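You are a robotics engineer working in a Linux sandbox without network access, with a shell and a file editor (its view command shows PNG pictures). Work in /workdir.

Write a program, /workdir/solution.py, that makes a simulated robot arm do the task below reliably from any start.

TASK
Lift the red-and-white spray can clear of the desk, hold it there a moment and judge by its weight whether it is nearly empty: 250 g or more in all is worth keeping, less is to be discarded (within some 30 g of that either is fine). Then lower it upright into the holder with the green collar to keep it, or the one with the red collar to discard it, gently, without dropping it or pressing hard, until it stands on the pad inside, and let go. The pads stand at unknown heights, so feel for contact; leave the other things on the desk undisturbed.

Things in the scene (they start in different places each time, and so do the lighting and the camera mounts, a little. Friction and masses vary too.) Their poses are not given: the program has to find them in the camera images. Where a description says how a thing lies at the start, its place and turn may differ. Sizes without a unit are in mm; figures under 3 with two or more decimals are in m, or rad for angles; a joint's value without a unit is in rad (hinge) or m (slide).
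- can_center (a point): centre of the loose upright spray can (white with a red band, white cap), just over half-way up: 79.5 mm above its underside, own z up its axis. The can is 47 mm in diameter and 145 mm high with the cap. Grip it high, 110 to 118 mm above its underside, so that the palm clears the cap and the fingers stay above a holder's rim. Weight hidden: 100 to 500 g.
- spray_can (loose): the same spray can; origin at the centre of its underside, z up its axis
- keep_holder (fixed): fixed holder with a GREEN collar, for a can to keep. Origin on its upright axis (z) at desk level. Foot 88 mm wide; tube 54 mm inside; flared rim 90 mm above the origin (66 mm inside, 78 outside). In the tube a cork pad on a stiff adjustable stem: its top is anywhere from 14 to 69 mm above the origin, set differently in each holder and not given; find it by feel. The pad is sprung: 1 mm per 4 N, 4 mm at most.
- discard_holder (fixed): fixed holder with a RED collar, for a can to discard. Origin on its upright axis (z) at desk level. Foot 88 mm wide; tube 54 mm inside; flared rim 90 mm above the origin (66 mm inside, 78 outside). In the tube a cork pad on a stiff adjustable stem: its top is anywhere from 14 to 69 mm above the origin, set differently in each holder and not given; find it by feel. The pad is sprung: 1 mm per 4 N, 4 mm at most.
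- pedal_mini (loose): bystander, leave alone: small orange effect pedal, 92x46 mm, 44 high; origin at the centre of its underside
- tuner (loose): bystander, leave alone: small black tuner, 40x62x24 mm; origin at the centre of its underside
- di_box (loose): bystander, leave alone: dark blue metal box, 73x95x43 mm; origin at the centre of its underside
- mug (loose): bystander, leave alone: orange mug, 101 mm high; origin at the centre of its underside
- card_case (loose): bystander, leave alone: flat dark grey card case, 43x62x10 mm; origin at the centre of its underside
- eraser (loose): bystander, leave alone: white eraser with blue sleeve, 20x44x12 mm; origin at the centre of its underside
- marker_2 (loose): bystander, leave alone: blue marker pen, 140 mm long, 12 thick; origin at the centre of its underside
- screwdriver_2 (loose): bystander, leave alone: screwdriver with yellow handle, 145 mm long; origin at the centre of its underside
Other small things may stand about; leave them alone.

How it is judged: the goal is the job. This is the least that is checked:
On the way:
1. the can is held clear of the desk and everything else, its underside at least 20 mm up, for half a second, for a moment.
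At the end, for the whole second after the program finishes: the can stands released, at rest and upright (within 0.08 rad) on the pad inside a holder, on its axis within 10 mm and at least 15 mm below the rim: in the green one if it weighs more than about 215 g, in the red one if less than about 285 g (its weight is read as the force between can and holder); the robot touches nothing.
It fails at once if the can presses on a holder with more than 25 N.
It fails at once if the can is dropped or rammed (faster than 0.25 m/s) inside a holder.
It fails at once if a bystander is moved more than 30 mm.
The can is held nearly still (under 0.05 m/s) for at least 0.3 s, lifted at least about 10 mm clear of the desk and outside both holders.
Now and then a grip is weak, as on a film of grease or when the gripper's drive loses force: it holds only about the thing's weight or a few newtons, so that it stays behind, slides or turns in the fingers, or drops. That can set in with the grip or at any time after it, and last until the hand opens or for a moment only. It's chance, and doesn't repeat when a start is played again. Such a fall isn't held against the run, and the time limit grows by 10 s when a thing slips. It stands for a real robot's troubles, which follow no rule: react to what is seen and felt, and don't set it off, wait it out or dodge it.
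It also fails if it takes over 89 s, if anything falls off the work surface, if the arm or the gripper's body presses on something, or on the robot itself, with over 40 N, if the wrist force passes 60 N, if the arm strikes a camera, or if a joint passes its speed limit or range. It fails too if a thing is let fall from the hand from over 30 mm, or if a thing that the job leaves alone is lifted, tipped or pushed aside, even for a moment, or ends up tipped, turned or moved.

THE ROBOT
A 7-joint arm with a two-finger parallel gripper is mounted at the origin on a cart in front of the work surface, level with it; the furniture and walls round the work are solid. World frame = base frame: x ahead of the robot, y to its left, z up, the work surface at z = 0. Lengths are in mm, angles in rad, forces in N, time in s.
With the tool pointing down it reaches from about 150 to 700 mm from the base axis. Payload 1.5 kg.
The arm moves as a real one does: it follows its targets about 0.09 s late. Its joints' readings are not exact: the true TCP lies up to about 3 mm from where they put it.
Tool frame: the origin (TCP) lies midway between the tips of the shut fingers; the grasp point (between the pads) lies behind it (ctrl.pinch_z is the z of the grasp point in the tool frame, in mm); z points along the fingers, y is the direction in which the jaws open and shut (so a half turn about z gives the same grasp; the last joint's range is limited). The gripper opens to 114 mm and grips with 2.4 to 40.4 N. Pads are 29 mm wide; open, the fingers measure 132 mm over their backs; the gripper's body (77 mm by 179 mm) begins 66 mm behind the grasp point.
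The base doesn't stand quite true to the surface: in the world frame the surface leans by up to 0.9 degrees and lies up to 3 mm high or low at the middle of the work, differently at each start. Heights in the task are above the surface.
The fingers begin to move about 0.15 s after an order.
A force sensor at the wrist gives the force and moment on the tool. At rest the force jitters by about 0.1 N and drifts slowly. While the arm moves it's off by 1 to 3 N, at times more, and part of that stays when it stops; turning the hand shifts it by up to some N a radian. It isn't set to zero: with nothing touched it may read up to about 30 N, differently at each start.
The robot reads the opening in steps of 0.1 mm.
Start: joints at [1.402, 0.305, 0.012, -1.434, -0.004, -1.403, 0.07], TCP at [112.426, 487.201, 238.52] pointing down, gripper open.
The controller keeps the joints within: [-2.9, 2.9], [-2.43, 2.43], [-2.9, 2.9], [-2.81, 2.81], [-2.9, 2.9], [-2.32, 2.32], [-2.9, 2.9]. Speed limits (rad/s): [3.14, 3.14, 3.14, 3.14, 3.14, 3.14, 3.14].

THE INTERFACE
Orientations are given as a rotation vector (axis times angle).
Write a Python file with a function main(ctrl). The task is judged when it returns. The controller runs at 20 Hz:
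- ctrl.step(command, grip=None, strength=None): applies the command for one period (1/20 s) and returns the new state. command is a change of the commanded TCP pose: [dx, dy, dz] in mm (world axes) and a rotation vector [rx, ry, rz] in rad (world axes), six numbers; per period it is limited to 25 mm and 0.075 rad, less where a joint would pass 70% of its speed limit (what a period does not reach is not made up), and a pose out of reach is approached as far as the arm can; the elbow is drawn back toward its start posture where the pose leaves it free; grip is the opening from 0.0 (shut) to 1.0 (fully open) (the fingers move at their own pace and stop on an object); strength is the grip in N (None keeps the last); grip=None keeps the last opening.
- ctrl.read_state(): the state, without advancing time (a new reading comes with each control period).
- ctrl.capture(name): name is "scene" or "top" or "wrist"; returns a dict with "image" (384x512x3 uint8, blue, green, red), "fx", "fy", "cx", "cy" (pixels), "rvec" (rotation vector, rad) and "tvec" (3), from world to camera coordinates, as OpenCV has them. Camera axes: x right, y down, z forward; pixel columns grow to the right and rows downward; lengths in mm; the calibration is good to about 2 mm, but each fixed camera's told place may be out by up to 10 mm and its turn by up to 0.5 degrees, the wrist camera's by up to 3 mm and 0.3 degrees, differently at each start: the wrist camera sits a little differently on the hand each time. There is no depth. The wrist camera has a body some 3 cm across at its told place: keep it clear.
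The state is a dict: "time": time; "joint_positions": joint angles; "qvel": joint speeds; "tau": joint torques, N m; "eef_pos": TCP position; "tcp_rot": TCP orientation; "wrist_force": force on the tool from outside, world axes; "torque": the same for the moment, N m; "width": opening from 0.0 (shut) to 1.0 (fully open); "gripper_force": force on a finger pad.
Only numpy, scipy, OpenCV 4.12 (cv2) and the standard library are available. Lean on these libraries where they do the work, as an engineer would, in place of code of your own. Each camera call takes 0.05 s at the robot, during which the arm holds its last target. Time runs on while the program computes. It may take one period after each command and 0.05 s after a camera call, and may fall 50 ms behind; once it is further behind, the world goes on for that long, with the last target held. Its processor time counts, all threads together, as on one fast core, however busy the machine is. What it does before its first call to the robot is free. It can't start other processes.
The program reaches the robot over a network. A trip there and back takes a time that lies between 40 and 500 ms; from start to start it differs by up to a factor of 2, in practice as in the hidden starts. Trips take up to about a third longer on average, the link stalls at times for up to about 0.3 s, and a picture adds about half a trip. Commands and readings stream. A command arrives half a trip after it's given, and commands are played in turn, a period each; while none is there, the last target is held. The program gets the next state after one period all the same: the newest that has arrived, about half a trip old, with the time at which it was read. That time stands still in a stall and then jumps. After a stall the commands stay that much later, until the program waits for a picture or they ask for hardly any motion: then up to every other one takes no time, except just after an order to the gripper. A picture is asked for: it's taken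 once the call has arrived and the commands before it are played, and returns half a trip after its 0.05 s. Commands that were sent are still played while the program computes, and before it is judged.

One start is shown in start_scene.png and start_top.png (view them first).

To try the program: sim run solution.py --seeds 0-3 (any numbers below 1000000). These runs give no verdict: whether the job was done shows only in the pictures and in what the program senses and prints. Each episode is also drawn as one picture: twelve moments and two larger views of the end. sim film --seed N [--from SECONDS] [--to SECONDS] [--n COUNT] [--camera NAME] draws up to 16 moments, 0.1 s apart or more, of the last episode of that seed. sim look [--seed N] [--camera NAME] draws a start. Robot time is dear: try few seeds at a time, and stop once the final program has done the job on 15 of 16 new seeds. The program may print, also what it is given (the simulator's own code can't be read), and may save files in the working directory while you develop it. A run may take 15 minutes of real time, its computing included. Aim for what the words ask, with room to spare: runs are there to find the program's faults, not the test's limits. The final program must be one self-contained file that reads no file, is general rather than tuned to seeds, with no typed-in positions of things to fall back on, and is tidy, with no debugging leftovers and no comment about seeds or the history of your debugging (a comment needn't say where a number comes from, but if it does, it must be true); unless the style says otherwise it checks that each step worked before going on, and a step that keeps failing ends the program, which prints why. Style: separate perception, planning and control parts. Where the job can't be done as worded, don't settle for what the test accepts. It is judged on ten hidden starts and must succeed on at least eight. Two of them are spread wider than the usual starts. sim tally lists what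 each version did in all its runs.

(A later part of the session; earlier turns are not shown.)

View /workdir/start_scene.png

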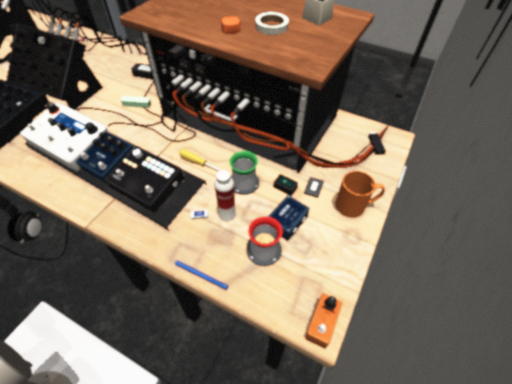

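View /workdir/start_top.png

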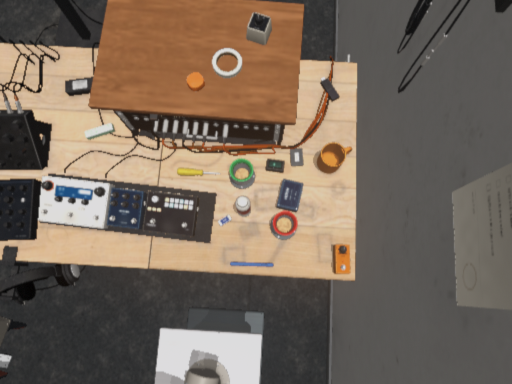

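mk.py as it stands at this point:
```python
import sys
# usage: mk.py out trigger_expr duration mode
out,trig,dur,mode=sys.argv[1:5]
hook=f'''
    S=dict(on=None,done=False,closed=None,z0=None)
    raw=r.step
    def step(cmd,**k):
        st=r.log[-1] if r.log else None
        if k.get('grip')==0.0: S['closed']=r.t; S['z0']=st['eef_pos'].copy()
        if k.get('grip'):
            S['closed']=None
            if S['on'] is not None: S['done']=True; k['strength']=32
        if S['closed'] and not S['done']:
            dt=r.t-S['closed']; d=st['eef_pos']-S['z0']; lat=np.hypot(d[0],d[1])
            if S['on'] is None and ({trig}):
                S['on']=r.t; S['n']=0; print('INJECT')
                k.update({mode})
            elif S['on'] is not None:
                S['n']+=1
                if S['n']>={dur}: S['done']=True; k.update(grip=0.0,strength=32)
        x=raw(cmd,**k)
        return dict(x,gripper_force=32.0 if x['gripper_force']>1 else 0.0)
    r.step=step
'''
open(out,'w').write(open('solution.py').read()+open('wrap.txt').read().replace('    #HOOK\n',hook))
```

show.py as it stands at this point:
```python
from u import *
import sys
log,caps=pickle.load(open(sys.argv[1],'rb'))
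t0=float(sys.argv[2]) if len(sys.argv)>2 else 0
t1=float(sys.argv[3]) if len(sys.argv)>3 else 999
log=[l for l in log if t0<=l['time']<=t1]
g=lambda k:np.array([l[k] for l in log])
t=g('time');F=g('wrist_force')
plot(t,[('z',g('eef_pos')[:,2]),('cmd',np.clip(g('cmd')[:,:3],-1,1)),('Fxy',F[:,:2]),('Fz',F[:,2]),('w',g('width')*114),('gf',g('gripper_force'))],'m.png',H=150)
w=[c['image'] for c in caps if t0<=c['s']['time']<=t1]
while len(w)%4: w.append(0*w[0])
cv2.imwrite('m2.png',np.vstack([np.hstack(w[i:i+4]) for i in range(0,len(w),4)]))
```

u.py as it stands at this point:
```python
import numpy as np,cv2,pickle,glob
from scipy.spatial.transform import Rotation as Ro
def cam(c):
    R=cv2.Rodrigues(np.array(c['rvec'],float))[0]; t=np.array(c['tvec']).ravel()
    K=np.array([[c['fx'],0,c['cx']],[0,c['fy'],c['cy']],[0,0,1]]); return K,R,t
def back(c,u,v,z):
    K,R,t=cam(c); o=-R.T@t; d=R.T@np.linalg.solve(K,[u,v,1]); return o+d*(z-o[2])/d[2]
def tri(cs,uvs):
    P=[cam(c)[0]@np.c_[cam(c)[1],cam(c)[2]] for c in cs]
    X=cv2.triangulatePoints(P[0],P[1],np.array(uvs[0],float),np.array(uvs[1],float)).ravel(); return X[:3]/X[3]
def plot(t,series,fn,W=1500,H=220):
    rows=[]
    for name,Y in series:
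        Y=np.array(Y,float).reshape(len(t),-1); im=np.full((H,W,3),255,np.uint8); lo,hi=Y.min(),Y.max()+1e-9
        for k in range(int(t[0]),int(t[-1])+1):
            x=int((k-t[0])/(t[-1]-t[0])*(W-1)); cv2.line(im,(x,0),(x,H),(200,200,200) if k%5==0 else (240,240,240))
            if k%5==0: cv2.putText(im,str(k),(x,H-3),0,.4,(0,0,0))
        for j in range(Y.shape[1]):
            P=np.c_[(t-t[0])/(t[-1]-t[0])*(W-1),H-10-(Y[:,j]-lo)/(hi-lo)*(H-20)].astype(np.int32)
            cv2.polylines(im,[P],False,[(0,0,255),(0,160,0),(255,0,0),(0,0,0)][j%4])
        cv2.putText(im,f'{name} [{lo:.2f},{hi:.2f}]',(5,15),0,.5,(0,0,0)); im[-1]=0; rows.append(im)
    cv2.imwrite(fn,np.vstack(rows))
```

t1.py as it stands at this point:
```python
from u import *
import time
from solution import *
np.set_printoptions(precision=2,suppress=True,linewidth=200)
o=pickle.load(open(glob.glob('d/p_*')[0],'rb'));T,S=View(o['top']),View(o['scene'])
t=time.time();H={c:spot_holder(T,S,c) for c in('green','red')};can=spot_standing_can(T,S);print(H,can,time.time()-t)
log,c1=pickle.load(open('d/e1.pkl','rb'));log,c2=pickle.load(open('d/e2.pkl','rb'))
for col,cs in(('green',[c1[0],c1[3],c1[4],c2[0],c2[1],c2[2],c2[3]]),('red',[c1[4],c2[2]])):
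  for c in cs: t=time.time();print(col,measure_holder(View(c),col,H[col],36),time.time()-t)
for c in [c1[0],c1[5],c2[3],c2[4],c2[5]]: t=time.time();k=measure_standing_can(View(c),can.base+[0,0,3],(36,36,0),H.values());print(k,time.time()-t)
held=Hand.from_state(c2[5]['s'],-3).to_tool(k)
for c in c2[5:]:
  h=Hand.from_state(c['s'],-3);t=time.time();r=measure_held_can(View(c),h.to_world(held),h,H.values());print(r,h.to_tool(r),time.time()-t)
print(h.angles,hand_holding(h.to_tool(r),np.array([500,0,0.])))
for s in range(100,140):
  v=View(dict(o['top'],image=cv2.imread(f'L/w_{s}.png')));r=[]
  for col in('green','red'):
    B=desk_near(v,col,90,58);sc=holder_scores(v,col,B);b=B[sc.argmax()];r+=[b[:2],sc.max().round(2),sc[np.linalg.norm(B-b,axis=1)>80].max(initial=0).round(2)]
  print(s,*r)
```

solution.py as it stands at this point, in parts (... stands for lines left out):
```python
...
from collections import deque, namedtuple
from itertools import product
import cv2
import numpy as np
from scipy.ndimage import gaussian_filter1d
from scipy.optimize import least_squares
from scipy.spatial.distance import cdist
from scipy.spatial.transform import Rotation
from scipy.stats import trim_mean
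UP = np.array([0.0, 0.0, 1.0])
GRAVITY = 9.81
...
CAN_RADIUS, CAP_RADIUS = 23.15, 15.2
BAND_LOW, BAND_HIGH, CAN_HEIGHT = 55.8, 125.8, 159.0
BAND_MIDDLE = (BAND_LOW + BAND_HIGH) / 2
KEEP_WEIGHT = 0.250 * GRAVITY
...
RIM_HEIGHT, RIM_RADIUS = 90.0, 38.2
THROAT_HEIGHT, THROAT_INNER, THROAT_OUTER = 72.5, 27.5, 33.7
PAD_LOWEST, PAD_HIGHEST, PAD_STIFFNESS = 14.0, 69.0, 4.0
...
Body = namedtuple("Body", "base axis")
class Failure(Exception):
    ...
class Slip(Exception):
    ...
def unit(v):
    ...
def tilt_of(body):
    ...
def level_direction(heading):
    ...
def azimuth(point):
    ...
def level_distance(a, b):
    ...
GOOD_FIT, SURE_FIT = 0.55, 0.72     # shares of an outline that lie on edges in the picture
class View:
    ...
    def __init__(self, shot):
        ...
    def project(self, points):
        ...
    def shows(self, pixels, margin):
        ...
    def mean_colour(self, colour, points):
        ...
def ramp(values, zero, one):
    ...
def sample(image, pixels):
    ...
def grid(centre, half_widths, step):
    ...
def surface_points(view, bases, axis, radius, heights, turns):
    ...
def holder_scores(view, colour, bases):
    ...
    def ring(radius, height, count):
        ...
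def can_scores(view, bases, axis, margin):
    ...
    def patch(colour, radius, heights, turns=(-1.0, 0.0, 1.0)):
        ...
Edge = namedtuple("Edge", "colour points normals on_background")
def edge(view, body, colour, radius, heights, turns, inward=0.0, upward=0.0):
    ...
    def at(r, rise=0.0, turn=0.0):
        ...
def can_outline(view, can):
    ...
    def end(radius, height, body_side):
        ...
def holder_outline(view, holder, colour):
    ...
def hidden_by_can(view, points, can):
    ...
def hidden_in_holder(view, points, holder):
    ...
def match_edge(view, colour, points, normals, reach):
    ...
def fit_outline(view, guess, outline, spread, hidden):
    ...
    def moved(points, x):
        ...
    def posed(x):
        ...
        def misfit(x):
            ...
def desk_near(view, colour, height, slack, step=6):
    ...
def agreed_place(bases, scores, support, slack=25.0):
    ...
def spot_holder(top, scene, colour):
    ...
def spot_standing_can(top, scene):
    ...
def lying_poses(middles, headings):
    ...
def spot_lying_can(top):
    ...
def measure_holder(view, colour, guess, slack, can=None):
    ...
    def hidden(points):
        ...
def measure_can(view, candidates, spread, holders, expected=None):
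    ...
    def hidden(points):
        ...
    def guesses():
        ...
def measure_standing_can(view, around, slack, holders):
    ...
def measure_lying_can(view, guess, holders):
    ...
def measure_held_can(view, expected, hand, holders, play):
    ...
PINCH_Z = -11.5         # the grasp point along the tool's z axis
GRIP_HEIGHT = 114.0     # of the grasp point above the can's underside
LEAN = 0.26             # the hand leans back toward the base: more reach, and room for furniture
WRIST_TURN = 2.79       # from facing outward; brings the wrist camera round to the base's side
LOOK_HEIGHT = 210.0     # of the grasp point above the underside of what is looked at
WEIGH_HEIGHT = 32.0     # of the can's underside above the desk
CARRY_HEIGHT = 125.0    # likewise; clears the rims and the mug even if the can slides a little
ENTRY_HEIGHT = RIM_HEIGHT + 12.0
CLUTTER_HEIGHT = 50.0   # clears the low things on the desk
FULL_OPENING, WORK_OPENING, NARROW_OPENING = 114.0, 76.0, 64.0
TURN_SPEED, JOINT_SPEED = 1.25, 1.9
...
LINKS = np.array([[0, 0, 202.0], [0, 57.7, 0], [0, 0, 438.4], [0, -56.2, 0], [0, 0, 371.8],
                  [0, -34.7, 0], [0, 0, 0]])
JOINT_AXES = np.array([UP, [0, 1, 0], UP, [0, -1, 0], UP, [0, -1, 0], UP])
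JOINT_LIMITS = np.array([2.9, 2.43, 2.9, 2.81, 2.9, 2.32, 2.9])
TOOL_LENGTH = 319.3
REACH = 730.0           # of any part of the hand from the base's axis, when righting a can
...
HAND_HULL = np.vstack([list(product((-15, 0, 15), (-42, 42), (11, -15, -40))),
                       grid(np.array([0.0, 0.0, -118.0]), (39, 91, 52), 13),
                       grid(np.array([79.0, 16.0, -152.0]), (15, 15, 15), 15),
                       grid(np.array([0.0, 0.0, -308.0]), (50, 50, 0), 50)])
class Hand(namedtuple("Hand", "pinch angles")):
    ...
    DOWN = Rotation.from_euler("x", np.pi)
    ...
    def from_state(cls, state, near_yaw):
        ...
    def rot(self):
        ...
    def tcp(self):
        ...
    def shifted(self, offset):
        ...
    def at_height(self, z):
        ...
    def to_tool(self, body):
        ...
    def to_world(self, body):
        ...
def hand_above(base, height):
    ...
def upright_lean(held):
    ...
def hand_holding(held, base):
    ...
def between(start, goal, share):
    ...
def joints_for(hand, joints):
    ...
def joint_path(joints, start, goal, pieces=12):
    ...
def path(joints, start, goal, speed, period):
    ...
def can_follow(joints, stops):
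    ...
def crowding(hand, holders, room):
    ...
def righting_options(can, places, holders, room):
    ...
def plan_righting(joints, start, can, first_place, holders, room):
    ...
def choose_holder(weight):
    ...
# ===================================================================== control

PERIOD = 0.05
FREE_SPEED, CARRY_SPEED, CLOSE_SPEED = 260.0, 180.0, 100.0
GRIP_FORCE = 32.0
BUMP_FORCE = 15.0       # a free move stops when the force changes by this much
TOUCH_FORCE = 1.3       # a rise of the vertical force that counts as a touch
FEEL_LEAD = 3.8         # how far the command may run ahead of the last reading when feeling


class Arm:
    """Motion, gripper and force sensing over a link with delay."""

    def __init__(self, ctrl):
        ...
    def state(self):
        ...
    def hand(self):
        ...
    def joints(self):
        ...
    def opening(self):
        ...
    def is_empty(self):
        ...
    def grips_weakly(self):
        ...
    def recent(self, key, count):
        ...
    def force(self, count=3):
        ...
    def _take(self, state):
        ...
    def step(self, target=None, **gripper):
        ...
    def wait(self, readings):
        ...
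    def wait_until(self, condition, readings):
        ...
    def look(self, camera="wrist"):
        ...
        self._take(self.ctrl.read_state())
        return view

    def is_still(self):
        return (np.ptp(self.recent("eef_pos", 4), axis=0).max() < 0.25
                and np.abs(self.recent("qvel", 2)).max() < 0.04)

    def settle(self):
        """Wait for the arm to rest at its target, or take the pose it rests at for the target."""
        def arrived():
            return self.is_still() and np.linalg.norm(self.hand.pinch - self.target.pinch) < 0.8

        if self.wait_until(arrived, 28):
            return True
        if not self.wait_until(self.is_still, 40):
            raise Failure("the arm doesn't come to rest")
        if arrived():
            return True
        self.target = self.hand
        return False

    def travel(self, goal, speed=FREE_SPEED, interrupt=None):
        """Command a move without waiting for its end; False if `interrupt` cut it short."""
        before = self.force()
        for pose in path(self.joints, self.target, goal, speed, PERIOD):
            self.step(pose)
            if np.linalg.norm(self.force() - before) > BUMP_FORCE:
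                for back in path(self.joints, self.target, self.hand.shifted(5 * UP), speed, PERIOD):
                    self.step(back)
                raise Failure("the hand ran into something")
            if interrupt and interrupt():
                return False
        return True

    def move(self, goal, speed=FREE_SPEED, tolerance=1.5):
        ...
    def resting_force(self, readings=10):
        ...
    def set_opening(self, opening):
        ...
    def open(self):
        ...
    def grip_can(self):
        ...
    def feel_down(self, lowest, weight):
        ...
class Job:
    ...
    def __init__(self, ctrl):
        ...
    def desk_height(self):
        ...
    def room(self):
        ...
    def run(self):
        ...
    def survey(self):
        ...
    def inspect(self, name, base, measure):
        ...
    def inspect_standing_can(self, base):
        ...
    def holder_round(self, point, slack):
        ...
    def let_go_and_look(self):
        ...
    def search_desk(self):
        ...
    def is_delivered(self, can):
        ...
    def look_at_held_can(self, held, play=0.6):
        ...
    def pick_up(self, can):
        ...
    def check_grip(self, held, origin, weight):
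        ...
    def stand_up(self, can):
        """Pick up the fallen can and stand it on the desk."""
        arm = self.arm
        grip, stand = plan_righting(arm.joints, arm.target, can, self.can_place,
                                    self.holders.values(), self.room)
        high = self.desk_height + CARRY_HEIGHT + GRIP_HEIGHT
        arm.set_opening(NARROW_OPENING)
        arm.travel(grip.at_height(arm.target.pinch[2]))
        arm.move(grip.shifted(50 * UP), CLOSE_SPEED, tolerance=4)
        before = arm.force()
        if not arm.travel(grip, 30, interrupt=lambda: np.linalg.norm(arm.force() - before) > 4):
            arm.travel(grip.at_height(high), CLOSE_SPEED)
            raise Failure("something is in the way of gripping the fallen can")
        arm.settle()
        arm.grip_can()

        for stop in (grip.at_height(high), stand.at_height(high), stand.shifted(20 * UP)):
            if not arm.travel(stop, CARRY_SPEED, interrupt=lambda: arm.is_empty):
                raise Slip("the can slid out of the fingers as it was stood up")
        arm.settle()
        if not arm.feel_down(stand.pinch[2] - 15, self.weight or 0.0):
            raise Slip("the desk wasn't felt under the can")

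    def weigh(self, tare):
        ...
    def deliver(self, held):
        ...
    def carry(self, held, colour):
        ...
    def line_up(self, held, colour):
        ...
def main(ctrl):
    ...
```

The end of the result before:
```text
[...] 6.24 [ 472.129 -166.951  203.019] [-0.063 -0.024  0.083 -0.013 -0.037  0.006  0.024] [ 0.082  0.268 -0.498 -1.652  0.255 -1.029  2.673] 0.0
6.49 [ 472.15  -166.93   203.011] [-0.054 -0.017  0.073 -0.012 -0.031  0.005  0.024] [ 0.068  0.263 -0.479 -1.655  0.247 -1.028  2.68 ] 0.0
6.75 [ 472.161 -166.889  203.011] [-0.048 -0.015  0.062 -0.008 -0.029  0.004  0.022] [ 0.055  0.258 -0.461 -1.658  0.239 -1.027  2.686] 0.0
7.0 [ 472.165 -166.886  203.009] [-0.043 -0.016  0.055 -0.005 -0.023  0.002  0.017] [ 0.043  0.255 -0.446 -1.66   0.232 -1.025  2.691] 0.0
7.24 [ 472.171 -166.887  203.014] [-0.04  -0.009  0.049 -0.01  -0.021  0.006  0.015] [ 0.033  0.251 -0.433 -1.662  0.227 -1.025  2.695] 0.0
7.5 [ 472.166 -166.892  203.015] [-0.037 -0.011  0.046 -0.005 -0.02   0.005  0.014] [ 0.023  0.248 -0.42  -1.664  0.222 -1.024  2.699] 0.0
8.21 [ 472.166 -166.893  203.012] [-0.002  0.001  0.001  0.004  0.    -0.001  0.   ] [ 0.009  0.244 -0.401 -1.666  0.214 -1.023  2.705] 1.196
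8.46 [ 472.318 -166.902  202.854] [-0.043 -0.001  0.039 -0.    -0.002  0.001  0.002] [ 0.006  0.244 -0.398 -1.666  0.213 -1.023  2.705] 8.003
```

```bash
cd /workdir; python3 - <<'E'
s=open('solution.py').read()
a='''        return (np.ptp(self.recent("eef_pos", 4), axis=0).max() < 0.25
                and np.abs(self.recent("qvel", 2)).max() < 0.04)
'''
assert a in s
s=s.replace(a,'''        """Whether the hand is at rest; the elbow may go on drifting for some seconds."""
        turns = Rotation.from_rotvec(self.recent("tcp_rot", 5))
        return (np.ptp(self.recent("eef_pos", 5), axis=0).max() < 0.35
                and (turns * turns[-1].inv()).magnitude().max() < 0.003)
''')
open('solution.py','w').write(s)
E
python3 mk.py devC.py "lat>8 and d[2]>100" 5 "grip=0.44"; sim run devC.py --seeds 110,3,120 | grep -v resting
```

```text
seed 110: ran (72.82 s, 0.12 s of it while the program computed)
  peaks (forces smoothed over 0.04 s; joint_speed as a share of its limit): {'wrist_N': 5.7, 'joint_speed': 0.27}
  printed:
      6.4   fit_outline [530.9  -65.05  -1.75] tilt 0.000 share 0.96 moved [ 2.9   0.95 -1.75]
      9.8   fit_outline [ 636.16 -259.44   -1.19] tilt 0.000 share 0.95 moved [ 2.16  0.56 -1.19]
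     13.1   fit_outline [ 402.94 -355.03   -6.4 ] tilt 0.012 share 0.84 moved [ 0.94 -1.03 -4.93]
     25.1   fit_outline [ 403.13 -354.32   27.19] tilt 0.008 share 0.91 moved [-0.15  0.66  1.3 ]
     25.1 The can weighs 351 g.
     27.3   fit_outline [ 403.08 -354.25  123.65] tilt 0.008 share 0.91 moved [ 0.09 -0.07  0.07]
     28.7 INJECT
     29.9 Slip: the can slid out of the fingers on the way.
     41.1   fit_outline [ 518.96 -308.02   -4.76] tilt 0.012 share 0.83 moved [-0.04  0.98 -3.3 ]
     51.4   fit_outline [ 518.51 -307.35  125.5 ] tilt 0.007 share 0.83 moved [-0.3   0.58  1.75]
     54.1   fit_outline [ 636.38 -259.57  123.08] tilt 0.006 share 0.89 moved [ 0.25 -0.   -0.75]
     54.1   fit_outline [ 635.01 -259.41   -0.94] tilt 0.000 share 0.84 moved [-1.15  0.03  0.25]
     67.6   feel_down True z=148.8 w=46.4
     67.6   fit_outline [ 635.44 -259.66   34.42] tilt 0.004 share 0.88 moved [-0.61  0.05  0.15]
     70.8   fit_outline [ 635.55 -260.35   34.8 ] tilt 0.015 share 0.79 moved [-2.46  2.06  9.24]
     70.8 Done: the can stands in the green holder.
    d/r_2208358.pkl j7max 2.8348432784051063
seed 3: ran (38.43 s, 0.06 s of it while the program computed)
  peaks (forces smoothed over 0.04 s; joint_speed as a share of its limit): {'wrist_N': 5.99, 'joint_speed': 0.27}
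  printed:
      6.3   fit_outline [ 469.24 -161.17   -4.98] tilt 0.000 share 0.90 moved [ 3.24  0.83 -4.98]
     10.1   fit_outline [ 667.18 -249.87   -2.83] tilt 0.000 share 0.91 moved [ 3.18  0.13 -2.83]
     13.1   fit_outline [522.86 -55.67  -7.64] tilt 0.017 share 0.84 moved [ 0.86  1.33 -3.74]
     22.2   fit_outline [522.52 -55.52  27.03] tilt 0.015 share 0.86 moved [-1.06  0.44  1.54]
     22.2 The can weighs 483 g.
     24.3   fit_outline [522.34 -55.56 121.39] tilt 0.016 share 0.86 moved [-0.   -0.03  0.26]
     25.4 INJECT
     26.5 Slip: the can slid out of the fingers on the way.
     36.5   fit_outline [ 594.68 -155.96   17.98] tilt 1.526 share 0.85 moved [-1.42  3.22 -1.27]
     36.5 Stopped: the arm has no safe way to stand the fallen can up.
    d/r_2207822.pkl j7max 2.785606175168258
seed 120: stopped at 89.00 s: out of time (89.0 s, 0.43 s of it while the program computed)
  peaks (forces smoothed over 0.04 s; joint_speed as a share of its limit): {'wrist_N': 6.99, 'joint_speed': 0.57}
  printed:
      6.4   fit_outline [ 534.7  -126.2    -6.31] tilt 0.000 share 0.92 moved [ 2.7  -0.2  -6.31]
      9.8   fit_outline [ 665.44 -185.84   -7.33] tilt 0.000 share 0.87 moved [ 3.44  0.16 -7.33]
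     12.5   fit_outline [ 460.94 -294.81   -6.61] tilt 0.014 share 0.83 moved [-1.06 -0.81  0.21]
     27.9   fit_outline [ 460.69 -295.43   27.13] tilt 0.014 share 0.89 moved [-0.05 -0.13  1.83]
     27.9 The can weighs 261 g.
     30.1   fit_outline [ 460.72 -295.43  117.63] tilt 0.015 share 0.85 moved [ 0.05 -0.01 -0.54]
     31.3 INJECT
     33.4 Slip: the can slid out of the fingers above the holder.
     42.8   fit_outline [ 507.83 -292.84   19.53] tilt 1.578 share 0.87 moved [-2.67  0.87  3.2 ]
     64.2   feel_down True z=111.3 w=46.5
     69.6   fit_outline [ 460.1  -298.06   -6.63] tilt 0.013 share 0.86 moved [-0.84 -0.41  0.18]
     75.7   fit_outline [ 459.92 -298.81  119.58] tilt 0.014 share 0.88 moved [-0.03 -0.15  1.43]
     79.0   fit_outline [ 534.64 -126.13  118.99] tilt 0.013 share 0.91 moved [-0.07  0.04  0.31]
     79.0   fit_outline [ 534.85 -126.18   -6.21] tilt 0.000 share 0.88 moved [0.15 0.02 0.09]
    d/r_2208879.pkl j7max 2.7973599483472817
seed 3 drawn, picture: /workdir/pics/film_31_3.png
seed 110 drawn, picture: /workdir/pics/film_31_110.png
seed 120 drawn, picture: /workdir/pics/film_31_120.png
3 run
```

```bash
cd /workdir; python3 show.py d/r_2207822.pkl 30; cp m2.png a2.png; python3 show.py d/r_2208879.pkl 0 45; cp m.png a.png;python3 show.py d/r_2208879.pkl 44; python3 -c "
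import cv2,numpy as np
cv2.imwrite('m.png',np.vstack([cv2.imread('a.png')[:600],cv2.imread('m.png')[:600]]))"; sim film --seed 120 --from 42 --to 70 --n 12
```

View /workdir/m.png

View /workdir/a2.png

```text
picture: /workdir/pics/part_0_120.png
```

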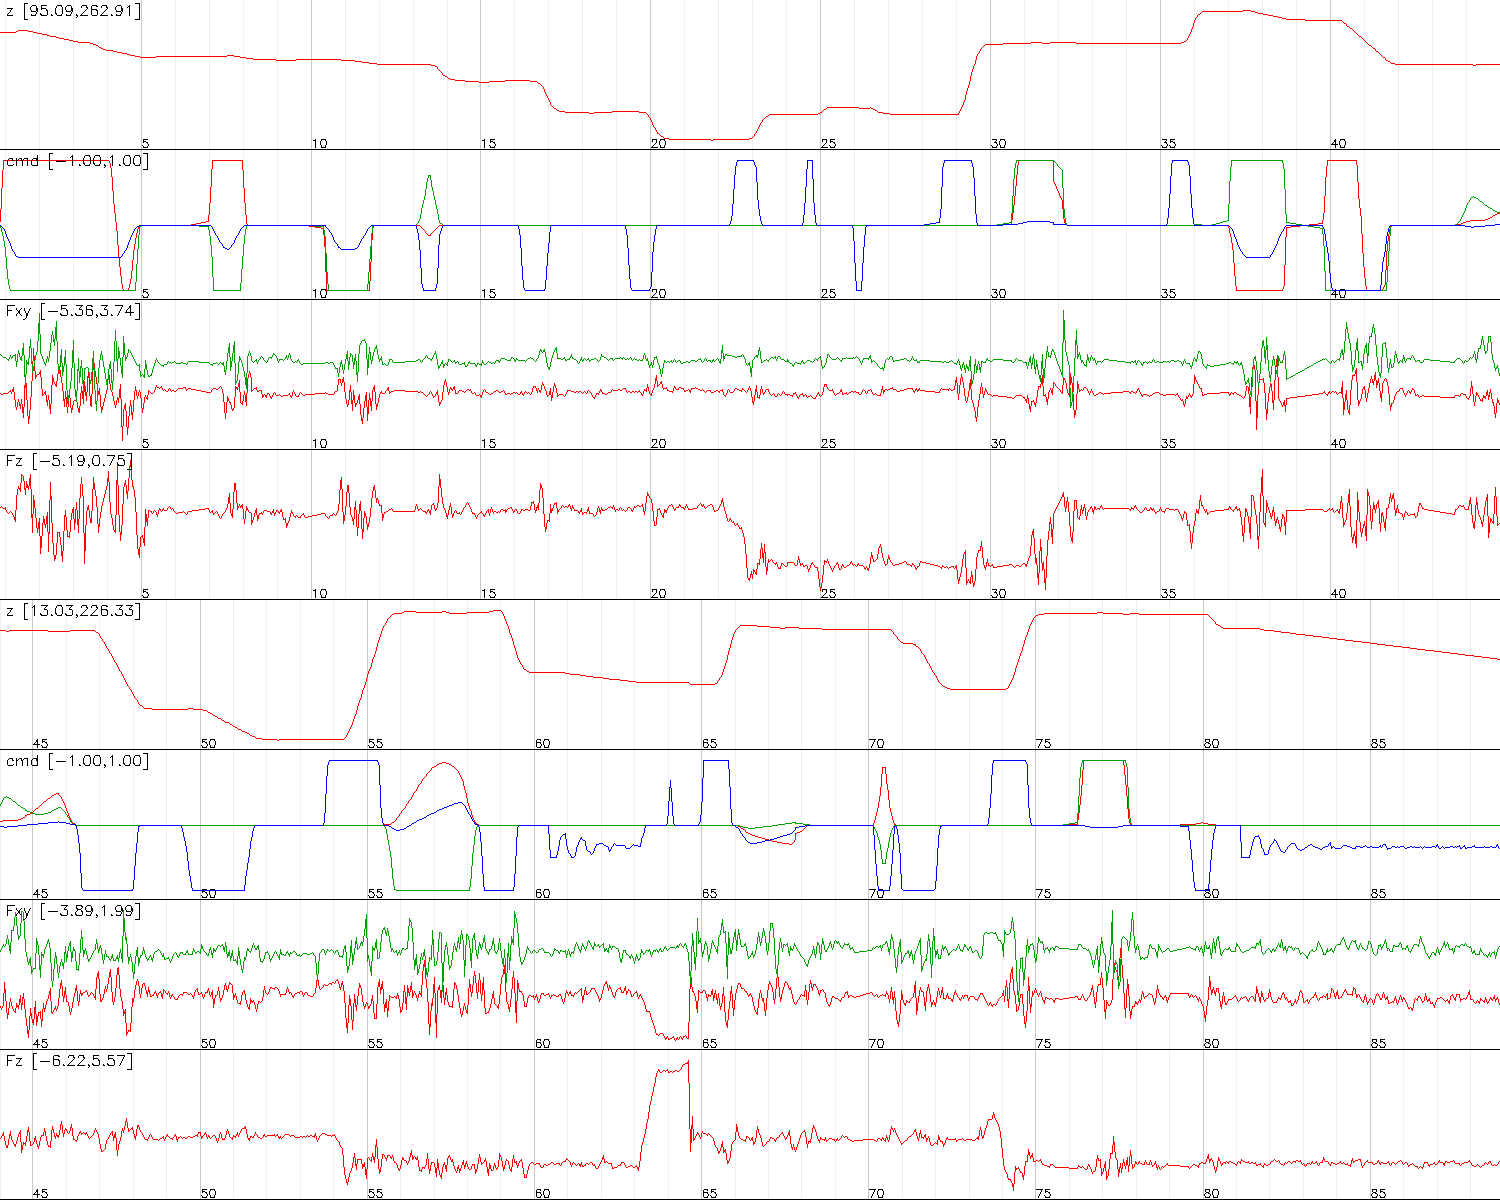

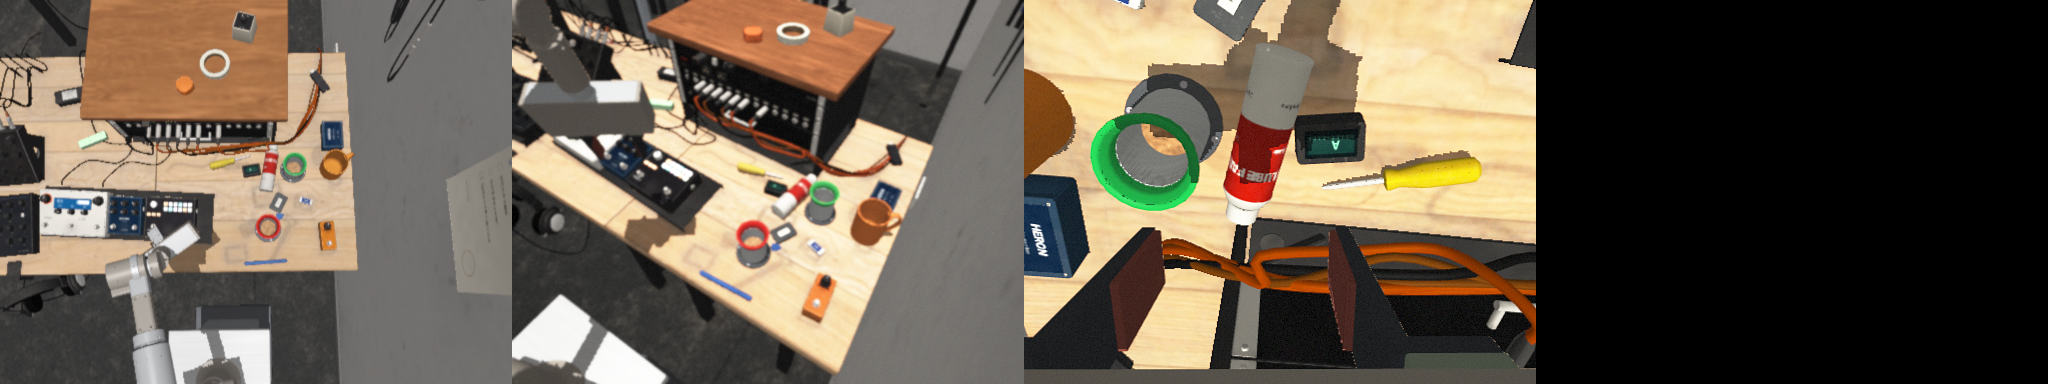

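```bash
cd /workdir; python3 - <<'E'
s=open('solution.py').read()
def sub(a,b):
    global s
    assert a in s,a
    s=s.replace(a,b)
def rep(a,b,new):
    global s
    i=s.index(a);j=s.index(b,i);s=s[:i]+new+s[j:]
rep("    def settle","    def travel",'''    def settle(self):
        """Wait for the hand to rest at its target; False if it rests elsewhere.

        The controller's own target can't be read, so the copy kept here is drawn to where the
        hand comes to rest.
        """
        def miss():
            return self.hand.pinch - self.target.pinch

        if self.wait_until(lambda: self.is_still() and np.linalg.norm(miss()) < 1.5, 28):
            self.target = self.target.shifted(0.5 * miss())
            return True
        if not self.wait_until(self.is_still, 60):
            raise Failure("the arm doesn't come to rest")
        self.target = self.hand
        return False

''')
sub("FEEL_LEAD = 3.8 ","FEEL_LEAD = 4.3 ")
sub("arm.move(grip.shifted(50 * UP), CLOSE_SPEED, tolerance=4)","arm.move(grip.shifted(45 * UP), CARRY_SPEED, tolerance=4)")
sub("stand.shifted(20 * UP)","stand.shifted(16 * UP)")
open('solution.py','w').write(s)
E
for s in $(seq 100 139); do f=$(sim look --seed $s --camera scene | awk '{print $2}'); cp $f L/scene_$s.png; done
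cat > t6.py <<'E'
from u import *
import solution as S
from solution import *
np.set_printoptions(precision=0,suppress=True,linewidth=200)
o=pickle.load(open(glob.glob('d/p_*')[0],'rb'));T=o['scene']
sift=cv2.SIFT_create();k0,d0=sift.detectAndCompute(T['image'],None)
for s in range(100,140):
  im=cv2.imread(f'L/scene_{s}.png');k,d=sift.detectAndCompute(im,None)
  m=[a for a,b in cv2.BFMatcher().knnMatch(d,d0,k=2) if a.distance<.75*b.distance]
  H,_=cv2.findHomography(np.float32([k[a.queryIdx].pt for a in m]),np.float32([k0[a.trainIdx].pt for a in m]),cv2.RANSAC,2)
  scene=View(dict(T,image=cv2.warpPerspective(im,H,(512,384))));top=View(dict(o['top'],image=cv2.imread(f'L/w_{s}.png')))
  bases = desk_near(scene, "red", BAND_MIDDLE, CAN_RADIUS)
  caps = top.mean_colour("white", surface_points(top, bases, UP, 12, CAN_HEIGHT, np.arange(6.0)));sc=can_scores(scene, bases, UP, 8)
  b,x=agreed_place(bases,sc,.3*caps);far=np.linalg.norm(bases-b,axis=1)>60;b2,x2=agreed_place(bases[far],sc[far],.3*caps[far])
  print(s,b[:2],round(x,2),'2nd',round(x2,2),spot_lying_can(top),[spot_holder(top,scene,c) is not None for c in('green','red')])
E
python3 t6.py
```

```bash
cd /workdir; sed -n '330,900p' solution.py; awk 'length>102' solution.py
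```

```text
100 [ 414. -132.] 0.71 2nd 0.52 None [True, True]
101 [ 528. -114.] 0.82 2nd 0.26 None [True, True]
102 [ 462. -168.] 0.78 2nd 0.39 None [True, True]
103 [ 534. -192.] 0.78 2nd 0.34 None [True, True]
104 [ 498. -102.] 0.82 2nd 0.38 None [True, True]
105 [ 426. -258.] 0.54 2nd 0.31 None [True, True]
106 [462. -54.] 0.91 2nd 0.3 None [True, True]
107 [ 486. -174.] 0.83 2nd 0.39 None [True, True]
108 [456. -60.] 0.75 2nd 0.35 None [True, True]
109 [ 558. -144.] 0.84 2nd 0.25 None [True, True]
110 [ 396. -360.] 0.77 2nd 0.33 None [True, True]
111 [ 426. -228.] 0.9 2nd 0.35 None [True, True]
112 [ 498. -114.] 0.7 2nd 0.34 None [True, True]
113 [ 378. -300.] 0.75 2nd 0.38 None [True, True]
114 [ 510. -132.] 0.82 2nd 0.32 None [True, True]
115 [ 444. -228.] 0.63 2nd 0.43 None [True, True]
116 [426. -60.] 0.74 2nd 0.29 None [True, True]
117 [ 498. -378.] 0.83 2nd 0.46 None [True, True]
118 [462. -42.] 0.7 2nd 0.35 None [True, True]
119 [ 576. -174.] 0.93 2nd 0.36 None [True, True]
120 [ 456. -306.] 0.77 2nd 0.33 None [True, True]
121 [516. -96.] 0.92 2nd 0.33 None [True, True]
122 [ 534. -156.] 0.79 2nd 0.6 None [True, True]
123 [ 522. -114.] 0.78 2nd 0.31 None [True, True]
124 [432.   0.] 0.97 2nd 0.28 None [True, True]
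125 [ 444. -234.] 0.5 2nd 0.26 None [True, True]
126 [ 474. -162.] 0.74 2nd 0.34 None [True, True]
127 [444. -66.] 0.76 2nd 0.46 None [True, True]
128 [ 552. -168.] 0.9 2nd 0.33 None [True, True]
129 [ 414. -192.] 0.82 2nd 0.37 None [True, True]
130 [444. -60.] 0.62 2nd 0.44 None [True, True]
131 [480. -36.] 0.77 2nd 0.3 None [True, True]
132 [ 540. -138.] 0.84 2nd 0.27 None [True, True]
133 [ 414. -198.] 0.86 2nd 0.3 None [True, True]
134 [ 546. -246.] 0.86 2nd 0.4 None [True, True]
135 [ 432. -360.] 0.62 2nd 0.23 None [True, True]
136 [ 432. -180.] 0.83 2nd 0.38 None [True, True]
137 [ 450. -168.] 0.74 2nd 0.29 None [True, True]
138 [ 546. -282.] 0.83 2nd 0.63 None [True, True]
139 [438. -54.] 0.79 2nd 0.38 None [True, True]
```

```text
    def hidden(points):
        return hidden_by_can(view, points, can) if can else np.zeros(len(points), bool)

    holder, share = fit_outline(view, guess, lambda body: holder_outline(view, body, colour),
                                (10, 10, 4 if slack else 0.5, 1e-4), hidden)
    return holder if share > GOOD_FIT else None


def measure_can(view, candidates, spread, holders, expected=None):
    """The can's pose from a wrist picture, or None. `candidates` are (bases, axis) pairs."""
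    def hidden(points):
        return np.any([hidden_in_holder(view, points, holder) for holder in holders], axis=0)

    def guesses():
        if expected:
            yield expected
        scored = [(can_scores(view, bases, axis, 4), bases, axis) for bases, axis in candidates]
        for scores, bases, axis in sorted(scored, key=lambda entry: -entry[0].max())[:4]:
            if scores.max() > 0.3:
                yield Body(bases[scores.argmax()], axis)

    best, best_share = None, GOOD_FIT
    for guess in guesses():
        can, share = fit_outline(view, guess, lambda body: can_outline(view, body), spread, hidden)
        if share > best_share:
            best, best_share = can, share
        if share > SURE_FIT:
            break
    return best


def measure_standing_can(view, around, slack, holders):
    """The can standing within `slack` (x, y, z) of a place, or None."""
    return measure_can(view, [(grid(around, slack, 3), UP)], (10, 10, 4, 0.006), holders)


def measure_lying_can(view, guess, holders):
    """The can lying near a guess, either way round; or None."""
    middles = grid(guess.base + BAND_MIDDLE * guess.axis, (36, 36, 0), 4)
    headings = azimuth(guess.axis) + np.add.outer((0, np.pi), np.linspace(-0.3, 0.3, 7)).ravel()
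    return measure_can(view, lying_poses(middles, headings), (10, 10, 3, 0.05), holders)


def measure_held_can(view, expected, hand, holders, play):
    """The can between the fingers, where it may have slid, or turned by up to `play`; or None."""
    jaw_axis = hand.rot.apply([0, 1, 0])
    grip_height = (hand.pinch - expected.base) @ expected.axis
    candidates = []
    for turn in np.arange(-play, play + 0.01, 0.03):
        swing = Rotation.from_rotvec(turn * jaw_axis)
        axis = swing.apply(expected.axis)
        base = hand.pinch + swing.apply(expected.base - hand.pinch)
        slides = np.arange(85, CAN_HEIGHT + 12, 2.0) - grip_height
        candidates.append((base - np.outer(slides, axis), axis))
    return measure_can(view, candidates, (6, 6, 6, play / 8), holders, expected)


# ==================================================================== planning

PINCH_Z = -11.5         # the grasp point along the tool's z axis
GRIP_HEIGHT = 114.0     # of the grasp point above the can's underside
LEAN = 0.26             # the hand leans back toward the base: more reach, and room for furniture
WRIST_TURN = 2.79       # from facing outward; brings the wrist camera round to the base's side
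LOOK_HEIGHT = 210.0     # of the grasp point above the underside of what is looked at
WEIGH_HEIGHT = 32.0     # of the can's underside above the desk
CARRY_HEIGHT = 125.0    # likewise; clears the rims and the mug even if the can slides a little
ENTRY_HEIGHT = RIM_HEIGHT + 12.0
CLUTTER_HEIGHT = 50.0   # clears the low things on the desk
FULL_OPENING, WORK_OPENING, NARROW_OPENING = 114.0, 76.0, 64.0
TURN_SPEED, JOINT_SPEED = 1.25, 1.9

# The arm's geometry, fitted to its joint and TCP readings: the link before each joint, and its axis.
LINKS = np.array([[0, 0, 202.0], [0, 57.7, 0], [0, 0, 438.4], [0, -56.2, 0], [0, 0, 371.8],
                  [0, -34.7, 0], [0, 0, 0]])
JOINT_AXES = np.array([UP, [0, 1, 0], UP, [0, -1, 0], UP, [0, -1, 0], UP])
JOINT_LIMITS = np.array([2.9, 2.43, 2.9, 2.81, 2.9, 2.32, 2.9])
TOOL_LENGTH = 319.3
REACH = 730.0           # of any part of the hand from the base's axis, when righting a can

# Points on the half-open fingers, the gripper's body, the camera and the wrist, from the grasp point.
HAND_HULL = np.vstack([list(product((-15, 0, 15), (-42, 42), (11, -15, -40))),
                       grid(np.array([0.0, 0.0, -118.0]), (39, 91, 52), 13),
                       grid(np.array([79.0, 16.0, -152.0]), (15, 15, 15), 15),
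                       grid(np.array([0.0, 0.0, -308.0]), (50, 50, 0), 50)])


class Hand(namedtuple("Hand", "pinch angles")):
    """A pose of the hand: its grasp point, and its yaw, lean and roll from pointing down.

    The yaw is not wrapped, so it also says which way round the last joint is wound.
    """
    DOWN = Rotation.from_euler("x", np.pi)

    @classmethod
    def from_state(cls, state, near_yaw):
        rot = Rotation.from_rotvec(state["tcp_rot"])
        angles = (rot * cls.DOWN.inv()).as_euler("ZYX")
        angles[0] += 2 * np.pi * np.round((near_yaw - angles[0]) / (2 * np.pi))
        return cls(state["eef_pos"] + rot.apply([0, 0, PINCH_Z]), angles)

    @property
    def rot(self):
        return Rotation.from_euler("ZYX", self.angles) * self.DOWN

    @property
    def tcp(self):
        return self.pinch - self.rot.apply([0, 0, PINCH_Z])

    def shifted(self, offset):
        return Hand(self.pinch + offset, self.angles)

    def at_height(self, z):
        return self.shifted((z - self.pinch[2]) * UP)

    def to_tool(self, body):
        inverse = self.rot.inv()
        return Body(inverse.apply(body.base - self.pinch), inverse.apply(body.axis))

    def to_world(self, body):
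        rot = self.rot
        return Body(self.pinch + rot.apply(body.base), rot.apply(body.axis))


def hand_above(base, height):
    """The working pose with the grasp point straight above a place."""
    return Hand(base + height * UP, np.array([azimuth(base) - WRIST_TURN, LEAN, 0.0]))


def upright_lean(held):
    """The hand's lean at which the held can, given in the tool frame, is upright."""
    return np.arctan2(-held.axis[0], -held.axis[2])


def hand_holding(held, base):
    """The working pose that puts the held can upright with its underside at `base`."""
    hand = hand_above(base, 0.0)
    if abs(upright_lean(held) - LEAN) > 0.025:
        hand.angles[1] = upright_lean(held)
    return hand.shifted(base - hand.to_world(held).base)


def between(start, goal, share):
    """A pose on the way from start to goal; long moves swing round the base."""
    a, b = start.pinch, goal.pinch
    pinch = a + share * (b - a)
    if level_distance(a, b) > 300:
        radius = (1 - share) * np.hypot(*a[:2]) + share * np.hypot(*b[:2])
        pinch[:2] = radius * level_direction((1 - share) * azimuth(a) + share * azimuth(b))[:2]
    return Hand(pinch, start.angles + share * (goal.angles - start.angles))


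def joints_for(hand, joints):
    """Joint angles near the given ones that bring the hand to a pose; None if none are found."""
    tcp, rot = hand.tcp, hand.rot.as_matrix()
    for _ in range(8):
        frame, point, origins, axes = np.eye(3), np.zeros(3), [], []
        for link, axis, angle in zip(LINKS, JOINT_AXES, joints):
            point = point + frame @ link
            origins.append(point)
            axes.append(frame @ axis)
            frame = frame @ cv2.Rodrigues(axis * angle)[0]
        point = point + TOOL_LENGTH * frame[:, 2]
        turn = cv2.Rodrigues(rot @ (frame * (-1, -1, 1)).T)[0].ravel()
        error = np.r_[(tcp - point) / TOOL_LENGTH, turn]
        if np.linalg.norm(error) < 0.005:
            return joints
        jacobian = np.hstack([np.cross(axes, point - np.array(origins)) / TOOL_LENGTH, axes]).T
        joints = joints + np.linalg.lstsq(jacobian, error, rcond=None)[0]
    return None


def joint_path(joints, start, goal, pieces=12):
    """The joint angles along a move, or None if the arm can't follow it."""
    track = []
    for share in np.linspace(0, 1, pieces + 1):
        joints = joints_for(between(start, goal, share), joints)
        if joints is None:
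            return None
        track.append(joints)
    return np.array(track)


def path(joints, start, goal, speed, period):
    """Poses, one a period, from rest to rest, slow enough for the joints."""
    distance = np.linalg.norm(goal.pinch - start.pinch)
    turn = np.linalg.norm(goal.angles - start.angles)
    duration = max(distance / speed, turn / TURN_SPEED)
    track = joint_path(joints, start, goal) if turn > 0.3 else None
    if track is not None:
        duration = max(duration, np.abs(np.diff(track, axis=0)).max() * len(track) / JOINT_SPEED)
    count = int(np.ceil((duration + min(0.6, 0.2 + distance / 60 + turn * 4)) / period))
    times = (np.arange(count) + 0.5) * period
    pace = np.sin(np.pi / 2 * np.clip(np.minimum(times, count * period - times) / 0.6, 0, 1)) ** 2
    return (between(start, goal, share) for share in np.cumsum(pace) / pace.sum())


def can_follow(joints, stops):
    """Whether the arm can pass through the poses within its limits and clear of singularities."""
    for start, goal in zip(stops, stops[1:]):
        track = joint_path(joints, start, goal)
        if track is None or np.any(np.abs(track) > JOINT_LIMITS - 0.04):
            return False
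        elbow_folded, wrist_straight = track[:, 3].min() < -2.35, track[:, 5].max() > -0.2
        if elbow_folded or wrist_straight or np.abs(np.diff(track, axis=0)).max() > 0.65:
            return False
        joints = track[-1]
    return True


def crowding(hand, holders, room):
    """A cost for a pose that juts out of the known room or is low; infinite if it isn't safe."""
    points = hand.pinch + hand.rot.apply(HAND_HULL)
    for holder in holders:
        off_axis, height = np.hypot(*(points - holder.base)[:, :2].T), points[:, 2] - holder.base[2]
        radius = np.where(height > THROAT_HEIGHT - 10, RIM_RADIUS, THROAT_OUTER)
        if np.any((off_axis < radius + 2) & (height < RIM_HEIGHT + 2)):
            return np.inf
    jutting = np.maximum(room[0] - points[:, :2], points[:, :2] - room[1]).max()
    lowest = points[HAND_HULL[:, 2] < -60, 2].min() - np.mean([h.base[2] for h in holders])
    if jutting > 120 or lowest < CLUTTER_HEIGHT or np.hypot(*points[:, :2].T).max() > REACH:
        return np.inf
    return 0.4 * max(jutting, 0) + 0.5 * max(CARRY_HEIGHT - lowest, 0)


def righting_options(can, places, holders, room):
    """Costed ways to right a lying can: a grip that leans toward its cap, and a pose to stand it.

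    The hand makes a quarter turn about the jaws' axis in between, so it then leans the other way.
    """
    for sign, lean, height in product((1, -1), (0.55, 0.35, 0.15, 0.0), (GRIP_HEIGHT, 125, 100)):
        pinch = can.base + height * can.axis + 6 * UP
        turn = (azimuth(sign * can.axis) - azimuth(pinch) + np.pi) % (2 * np.pi) - np.pi
        grip = Hand(pinch, np.array([azimuth(pinch) + turn, sign * lean, 0.0]))
        held = grip.to_tool(can)
        grip_cost = crowding(grip, holders, room) + 40 * (0.55 - lean) + abs(height - GRIP_HEIGHT)
        if grip_cost == np.inf:
            continue
        yaws = (-1.7, -1.3, -0.9, -0.4, 0.3, 0.9) if sign > 0 else (-2.6, -2.1, 2.0, 2.5)
        for (rank, place), yaw in product(enumerate(places), yaws):
            stand = Hand(place, np.array([azimuth(place) + yaw, upright_lean(held), 0.0]))
            stand = stand.shifted(place - stand.to_world(held).base)
            turning = abs(stand.angles[0] - grip.angles[0]) + abs(yaw + WRIST_TURN)
            cost = grip_cost + crowding(stand, holders, room) + 3 * turning + 30 * rank
            if cost < np.inf:
                yield cost, grip, stand


def plan_righting(joints, start, can, first_place, holders, room):
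    """The cheapest grip and stand poses for a lying can that the arm can follow.

    It is stood where it first stood or, failing that, where it lies.
    """
    places = [first_place]
    here = np.r_[(can.base + 30 * can.axis)[:2], first_place[2]]
    if all(level_distance(here, holder.base) > 75 for holder in holders):
        places.append(here)
    high = first_place[2] + CARRY_HEIGHT + GRIP_HEIGHT
    for _, grip, stand in sorted(righting_options(can, places, holders, room), key=lambda o: o[0]):
        if can_follow(joints, [start, grip.at_height(start.pinch[2]), grip, grip.at_height(high),
                               stand.at_height(high), stand, stand.at_height(high),
                               hand_above(stand.pinch * (1, 1, 0), LOOK_HEIGHT)]):
            return grip, stand
    raise Failure("the arm has no safe way to stand the fallen can up")


def choose_holder(weight):
    return "green" if weight >= KEEP_WEIGHT else "red"


# ===================================================================== control

PERIOD = 0.05
FREE_SPEED, CARRY_SPEED, CLOSE_SPEED = 260.0, 180.0, 100.0
GRIP_FORCE = 32.0
BUMP_FORCE = 15.0       # a free move stops when the force changes by this much
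TOUCH_FORCE = 1.3       # a rise of the vertical force that counts as a touch
FEEL_LEAD = 4.3         # how far the command may run ahead of the last reading when feeling


class Arm:
    """Motion, gripper and force sensing over a link with delay."""

    def __init__(self, ctrl):
        self.ctrl = ctrl
        self.readings = deque([ctrl.read_state()], maxlen=40)
        self.target = Hand.from_state(self.state, azimuth(self.state["eef_pos"]))

    @property
    def state(self):
        return self.readings[-1]

    @property
    def hand(self):
        return Hand.from_state(self.state, self.target.angles[0])

    @property
    def joints(self):
        return self.state["joint_positions"]

    @property
    def opening(self):
        return self.state["width"] * FULL_OPENING

    @property
    def is_empty(self):
        return self.opening < CAP_RADIUS

    @property
    def grips_weakly(self):
        return self.state["gripper_force"] < 0.8 * GRIP_FORCE

    def recent(self, key, count):
        return np.array([state[key] for state in list(self.readings)[-count:]])

    def force(self, count=3):
        return self.recent("wrist_force", count).mean(axis=0)

    def _take(self, state):
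        fresh = state["time"] > self.state["time"]
        if fresh:
            self.readings.append(state)
        return fresh

    def step(self, target=None, **gripper):
        """Command one period; tells whether a new reading came."""
        target = target or self.target
        command = np.r_[target.tcp - self.target.tcp,
                        (target.rot * self.target.rot.inv()).as_rotvec()]
        self.target = target
        return self._take(self.ctrl.step(command, **gripper))

    def wait(self, readings):
        while readings > 0:
            readings -= self.step()

    def wait_until(self, condition, readings):
        for _ in range(readings):
            self.wait(1)
            if condition():
                return True
        return False

    def look(self, camera="wrist"):
        view = View(self.ctrl.capture(camera))
        self._take(self.ctrl.read_state())
        return view

    def is_still(self):
        """Whether the hand is at rest; the elbow may go on drifting for some seconds."""
        turns = Rotation.from_rotvec(self.recent("tcp_rot", 5))
        return (np.ptp(self.recent("eef_pos", 5), axis=0).max() < 0.35
                and (turns * turns[-1].inv()).magnitude().max() < 0.003)

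    def settle(self):
        """Wait for the hand to rest at its target; False if it rests elsewhere.

        The controller's own target can't be read, so the copy kept here is drawn to where the
        hand comes to rest.
        """
        def miss():
            return self.hand.pinch - self.target.pinch

        if self.wait_until(lambda: self.is_still() and np.linalg.norm(miss()) < 1.5, 28):
            self.target = self.target.shifted(0.5 * miss())
            return True
        if not self.wait_until(self.is_still, 60):
            raise Failure("the arm doesn't come to rest")
        self.target = self.hand
        return False

    def travel(self, goal, speed=FREE_SPEED, interrupt=None):
        """Command a move without waiting for its end; False if `interrupt` cut it short."""
        before = self.force()
        for pose in path(self.joints, self.target, goal, speed, PERIOD):
            self.step(pose)
            if np.linalg.norm(self.force() - before) > BUMP_FORCE:
                for back in path(self.joints, self.target, self.hand.shifted(5 * UP), speed, PERIOD):
                    self.step(back)
                raise Failure("the hand ran into something")
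            if interrupt and interrupt():
                return False
        return True

    def move(self, goal, speed=FREE_SPEED, tolerance=1.5):
        """Move to a pose and come to rest there."""
        for _ in range(3):
            self.travel(goal, speed)
            if self.settle() or np.linalg.norm(self.hand.pinch - goal.pinch) < tolerance:
                return
        raise Failure(f"the hand can't reach {np.round(goal.pinch)}")

    def resting_force(self, readings=10):
        self.wait(readings)
        return trim_mean(self.recent("wrist_force", readings), 0.2)

    def set_opening(self, opening):
        self.step(grip=opening / FULL_OPENING)

    def open(self):
        self.set_opening(WORK_OPENING)
        if not self.wait_until(lambda: self.opening > WORK_OPENING - 4, 60):
            raise Failure("the gripper doesn't open")

    def grip_can(self):
        self.step(grip=0.0, strength=GRIP_FORCE)
        self.wait_until(lambda: self.opening < NARROW_OPENING - 8
                        and np.ptp(self.recent("width", 4)) * FULL_OPENING < 0.25, 60)
        if abs(self.opening - 2 * CAN_RADIUS) > 3:
            raise Slip("the fingers didn't close on the can's body")
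        if self.grips_weakly:
            raise Slip("the grip is weak")

    def feel_down(self, lowest, weight):
        """Lower the held can until something bears its weight; False if nothing does by `lowest`.

        The command never runs more than FEEL_LEAD ahead of the newest reading, which bounds the
        force of the touch whatever the link's delay.
        """
        hanging = self.resting_force(5)
        trigger = TOUCH_FORCE
        while not self.is_empty:
            load = self.force() - hanging
            if load[2] > trigger:
                self.wait(12)
                self.wait_until(self.is_still, 20)
                borne = self.force(4)[2] - hanging[2]
                if borne > weight + 1.0:
                    self.travel(self.target.shifted((borne - weight - 1.0) / PAD_STIFFNESS * UP))
                    return True
                trigger = max(borne, 0.0) + TOUCH_FORCE
                continue
            height = self.hand.pinch[2]
            if height < lowest:
                return False
            room = FEEL_LEAD - (height - self.target.pinch[2])
            shift = -np.clip(room / 3, 0.0, 0.5) * UP
            if np.linalg.norm(load[:2]) > 1.5 and level_distance(self.hand.pinch, self.target.pinch) < 1.5:
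                shift[:2] = 0.12 * unit(load[:2])
            self.step(self.target.shifted(shift))
        return False


# ===================================================================== the job

class Job:
    """The steps of the job, each checked, and what has been found out so far."""

    def __init__(self, ctrl):
        self.arm = Arm(ctrl)
        self.start = self.arm.hand.pinch
        self.holders = {}
        self.can_place = None
        self.weight = None

    @property
    def desk_height(self):
        return np.mean([holder.base[2] for holder in self.holders.values()])

    @property
    def room(self):
        """Corners of the area that the hand has passed over, and so is free of furniture."""
        places = np.array([self.start, self.can_place, *(h.base for h in self.holders.values())])
        return np.minimum(places[:, :2].min(axis=0) - 90, 0), places[:, :2].max(axis=0) + 60

    def run(self):
        can = self.survey()
        self.can_place = can.base
        for _ in range(5):
            try:
                if tilt_of(can) > 0.5:
                    self.stand_up(can)
                else:
                    self.deliver(self.pick_up(can))
            except Slip as slip:
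                print(f"Slip: {slip}.")
            can = self.let_go_and_look()
            if self.is_delivered(can):
                print(f"Done: the can stands in the {choose_holder(self.weight)} holder.")
                return
        raise Failure("the can is not in its holder after five tries")

    # ---- finding things

    def survey(self):
        """Find the holders and the can with the fixed cameras, then look closely at each."""
        top, scene = self.arm.look("top"), self.arm.look("scene")
        rough = {colour: spot_holder(top, scene, colour) for colour in ("green", "red")}
        can = spot_standing_can(top, scene)
        if not (can and all(rough.values())):
            raise Failure("the fixed cameras don't show the can and both holders")
        for colour in sorted(rough, key=lambda c: -azimuth(rough[c].base)):
            self.holders[colour] = self.inspect(
                f"the {colour} holder", rough[colour].base,
                lambda view: measure_holder(view, colour, rough[colour], 36))
        return self.inspect_standing_can(can.base)

    def inspect(self, name, base, measure):
        """Measure a thing with the wrist camera, trying other viewpoints if need be."""
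        for offset in ([0, 0, 0], [-30, 20, 20], [-30, -20, 0]):
            self.arm.move(hand_above(base + offset, LOOK_HEIGHT), tolerance=12)
            body = measure(self.arm.look())
            if body:
                return body
        raise Failure(f"the wrist camera can't make out {name}")

    def inspect_standing_can(self, base):
        base = np.r_[base[:2], self.desk_height]
        return self.inspect("the can", base, lambda view: measure_standing_can(
            view, base, (36, 36, 0), self.holders.values()))

    def holder_round(self, point, slack):
        """The colour of the holder whose axis passes within `slack` of a point, or None."""
        return next((colour for colour, holder in self.holders.items()
                     if level_distance(holder.base, point) < slack), None)

    def let_go_and_look(self):
        """Open the hand, back off and see where the can has ended up."""
        arm, holders = self.arm, self.holders.values()
        arm.open()
        below = np.r_[arm.target.pinch[:2], self.desk_height]
        underside = np.clip(arm.target.pinch[2] - GRIP_HEIGHT - below[2], 0, PAD_HIGHEST)
        arm.travel(arm.target.at_height(below[2] + underside + LOOK_HEIGHT))
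        arm.move(hand_above(below, underside + LOOK_HEIGHT), tolerance=12)
        view = arm.look()
        can, colour = None, self.holder_round(below, 60)
        if colour:
            middle = self.holders[colour].base + (PAD_LOWEST + PAD_HIGHEST) / 2 * UP
            can = measure_standing_can(view, middle, (3, 3, 33), holders)
        return can or measure_standing_can(view, below, (45, 45, 0), holders) or self.search_desk()

    def search_desk(self):
        """Swing the arm out of the fixed cameras' way and look for the can all over the desk."""
        arm = self.arm
        bearing = max(azimuth(holder.base) for holder in self.holders.values()) + 0.6
        arm.travel(hand_above(420 * level_direction(bearing), LOOK_HEIGHT + 50))
        top, scene = arm.look("top"), arm.look("scene")
        lying = spot_lying_can(top)
        if lying:
            lying = Body(lying.base + self.desk_height * UP, lying.axis)
            place = lying.base + BAND_MIDDLE * lying.axis - CAN_RADIUS * UP
            return self.inspect("the fallen can", place - 30 * level_direction(azimuth(place)),
                                lambda view: measure_lying_can(view, lying, self.holders.values()))
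        standing = spot_standing_can(top, scene)
        if standing is None:
            raise Failure("the can is nowhere to be seen")
        return self.inspect_standing_can(standing.base)

    def is_delivered(self, can):
        if self.weight is None or tilt_of(can) > 0.08:
            return False
        holder = self.holders[choose_holder(self.weight)]
        return (level_distance(can.base, holder.base) < 10
                and can.base[2] - holder.base[2] < PAD_HIGHEST + 6)

    def look_at_held_can(self, held, play=0.6):
        """A wrist picture and the can's pose in it, or None for the pose if it's not in the hand."""
        view, hand = self.arm.look(), self.arm.hand
        if self.arm.is_empty:
            return view, None
        return view, measure_held_can(view, hand.to_world(held), hand, self.holders.values(), play)

    # ---- handling the can

    def pick_up(self, can):
        """Grip and lift the standing can, weighing it if need be; returns its pose in the hand."""
        arm, tares = self.arm, []
        arm.set_opening(WORK_OPENING)
        for height in (CAN_HEIGHT + 30, CAN_HEIGHT - 10, GRIP_HEIGHT):
            if self.weight is None:
                arm.move(hand_above(can.base, height), CLOSE_SPEED)
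                tares.append(arm.resting_force(8)[2])
            if np.linalg.norm(load[:2]) > 1.5 and level_distance(self.hand.pinch, self.target.pinch) < 1.5:
            arm.travel(arm.target.at_height(min(arm.target.pinch[2], origin.base[2] + CAN_HEIGHT + 3)))
```

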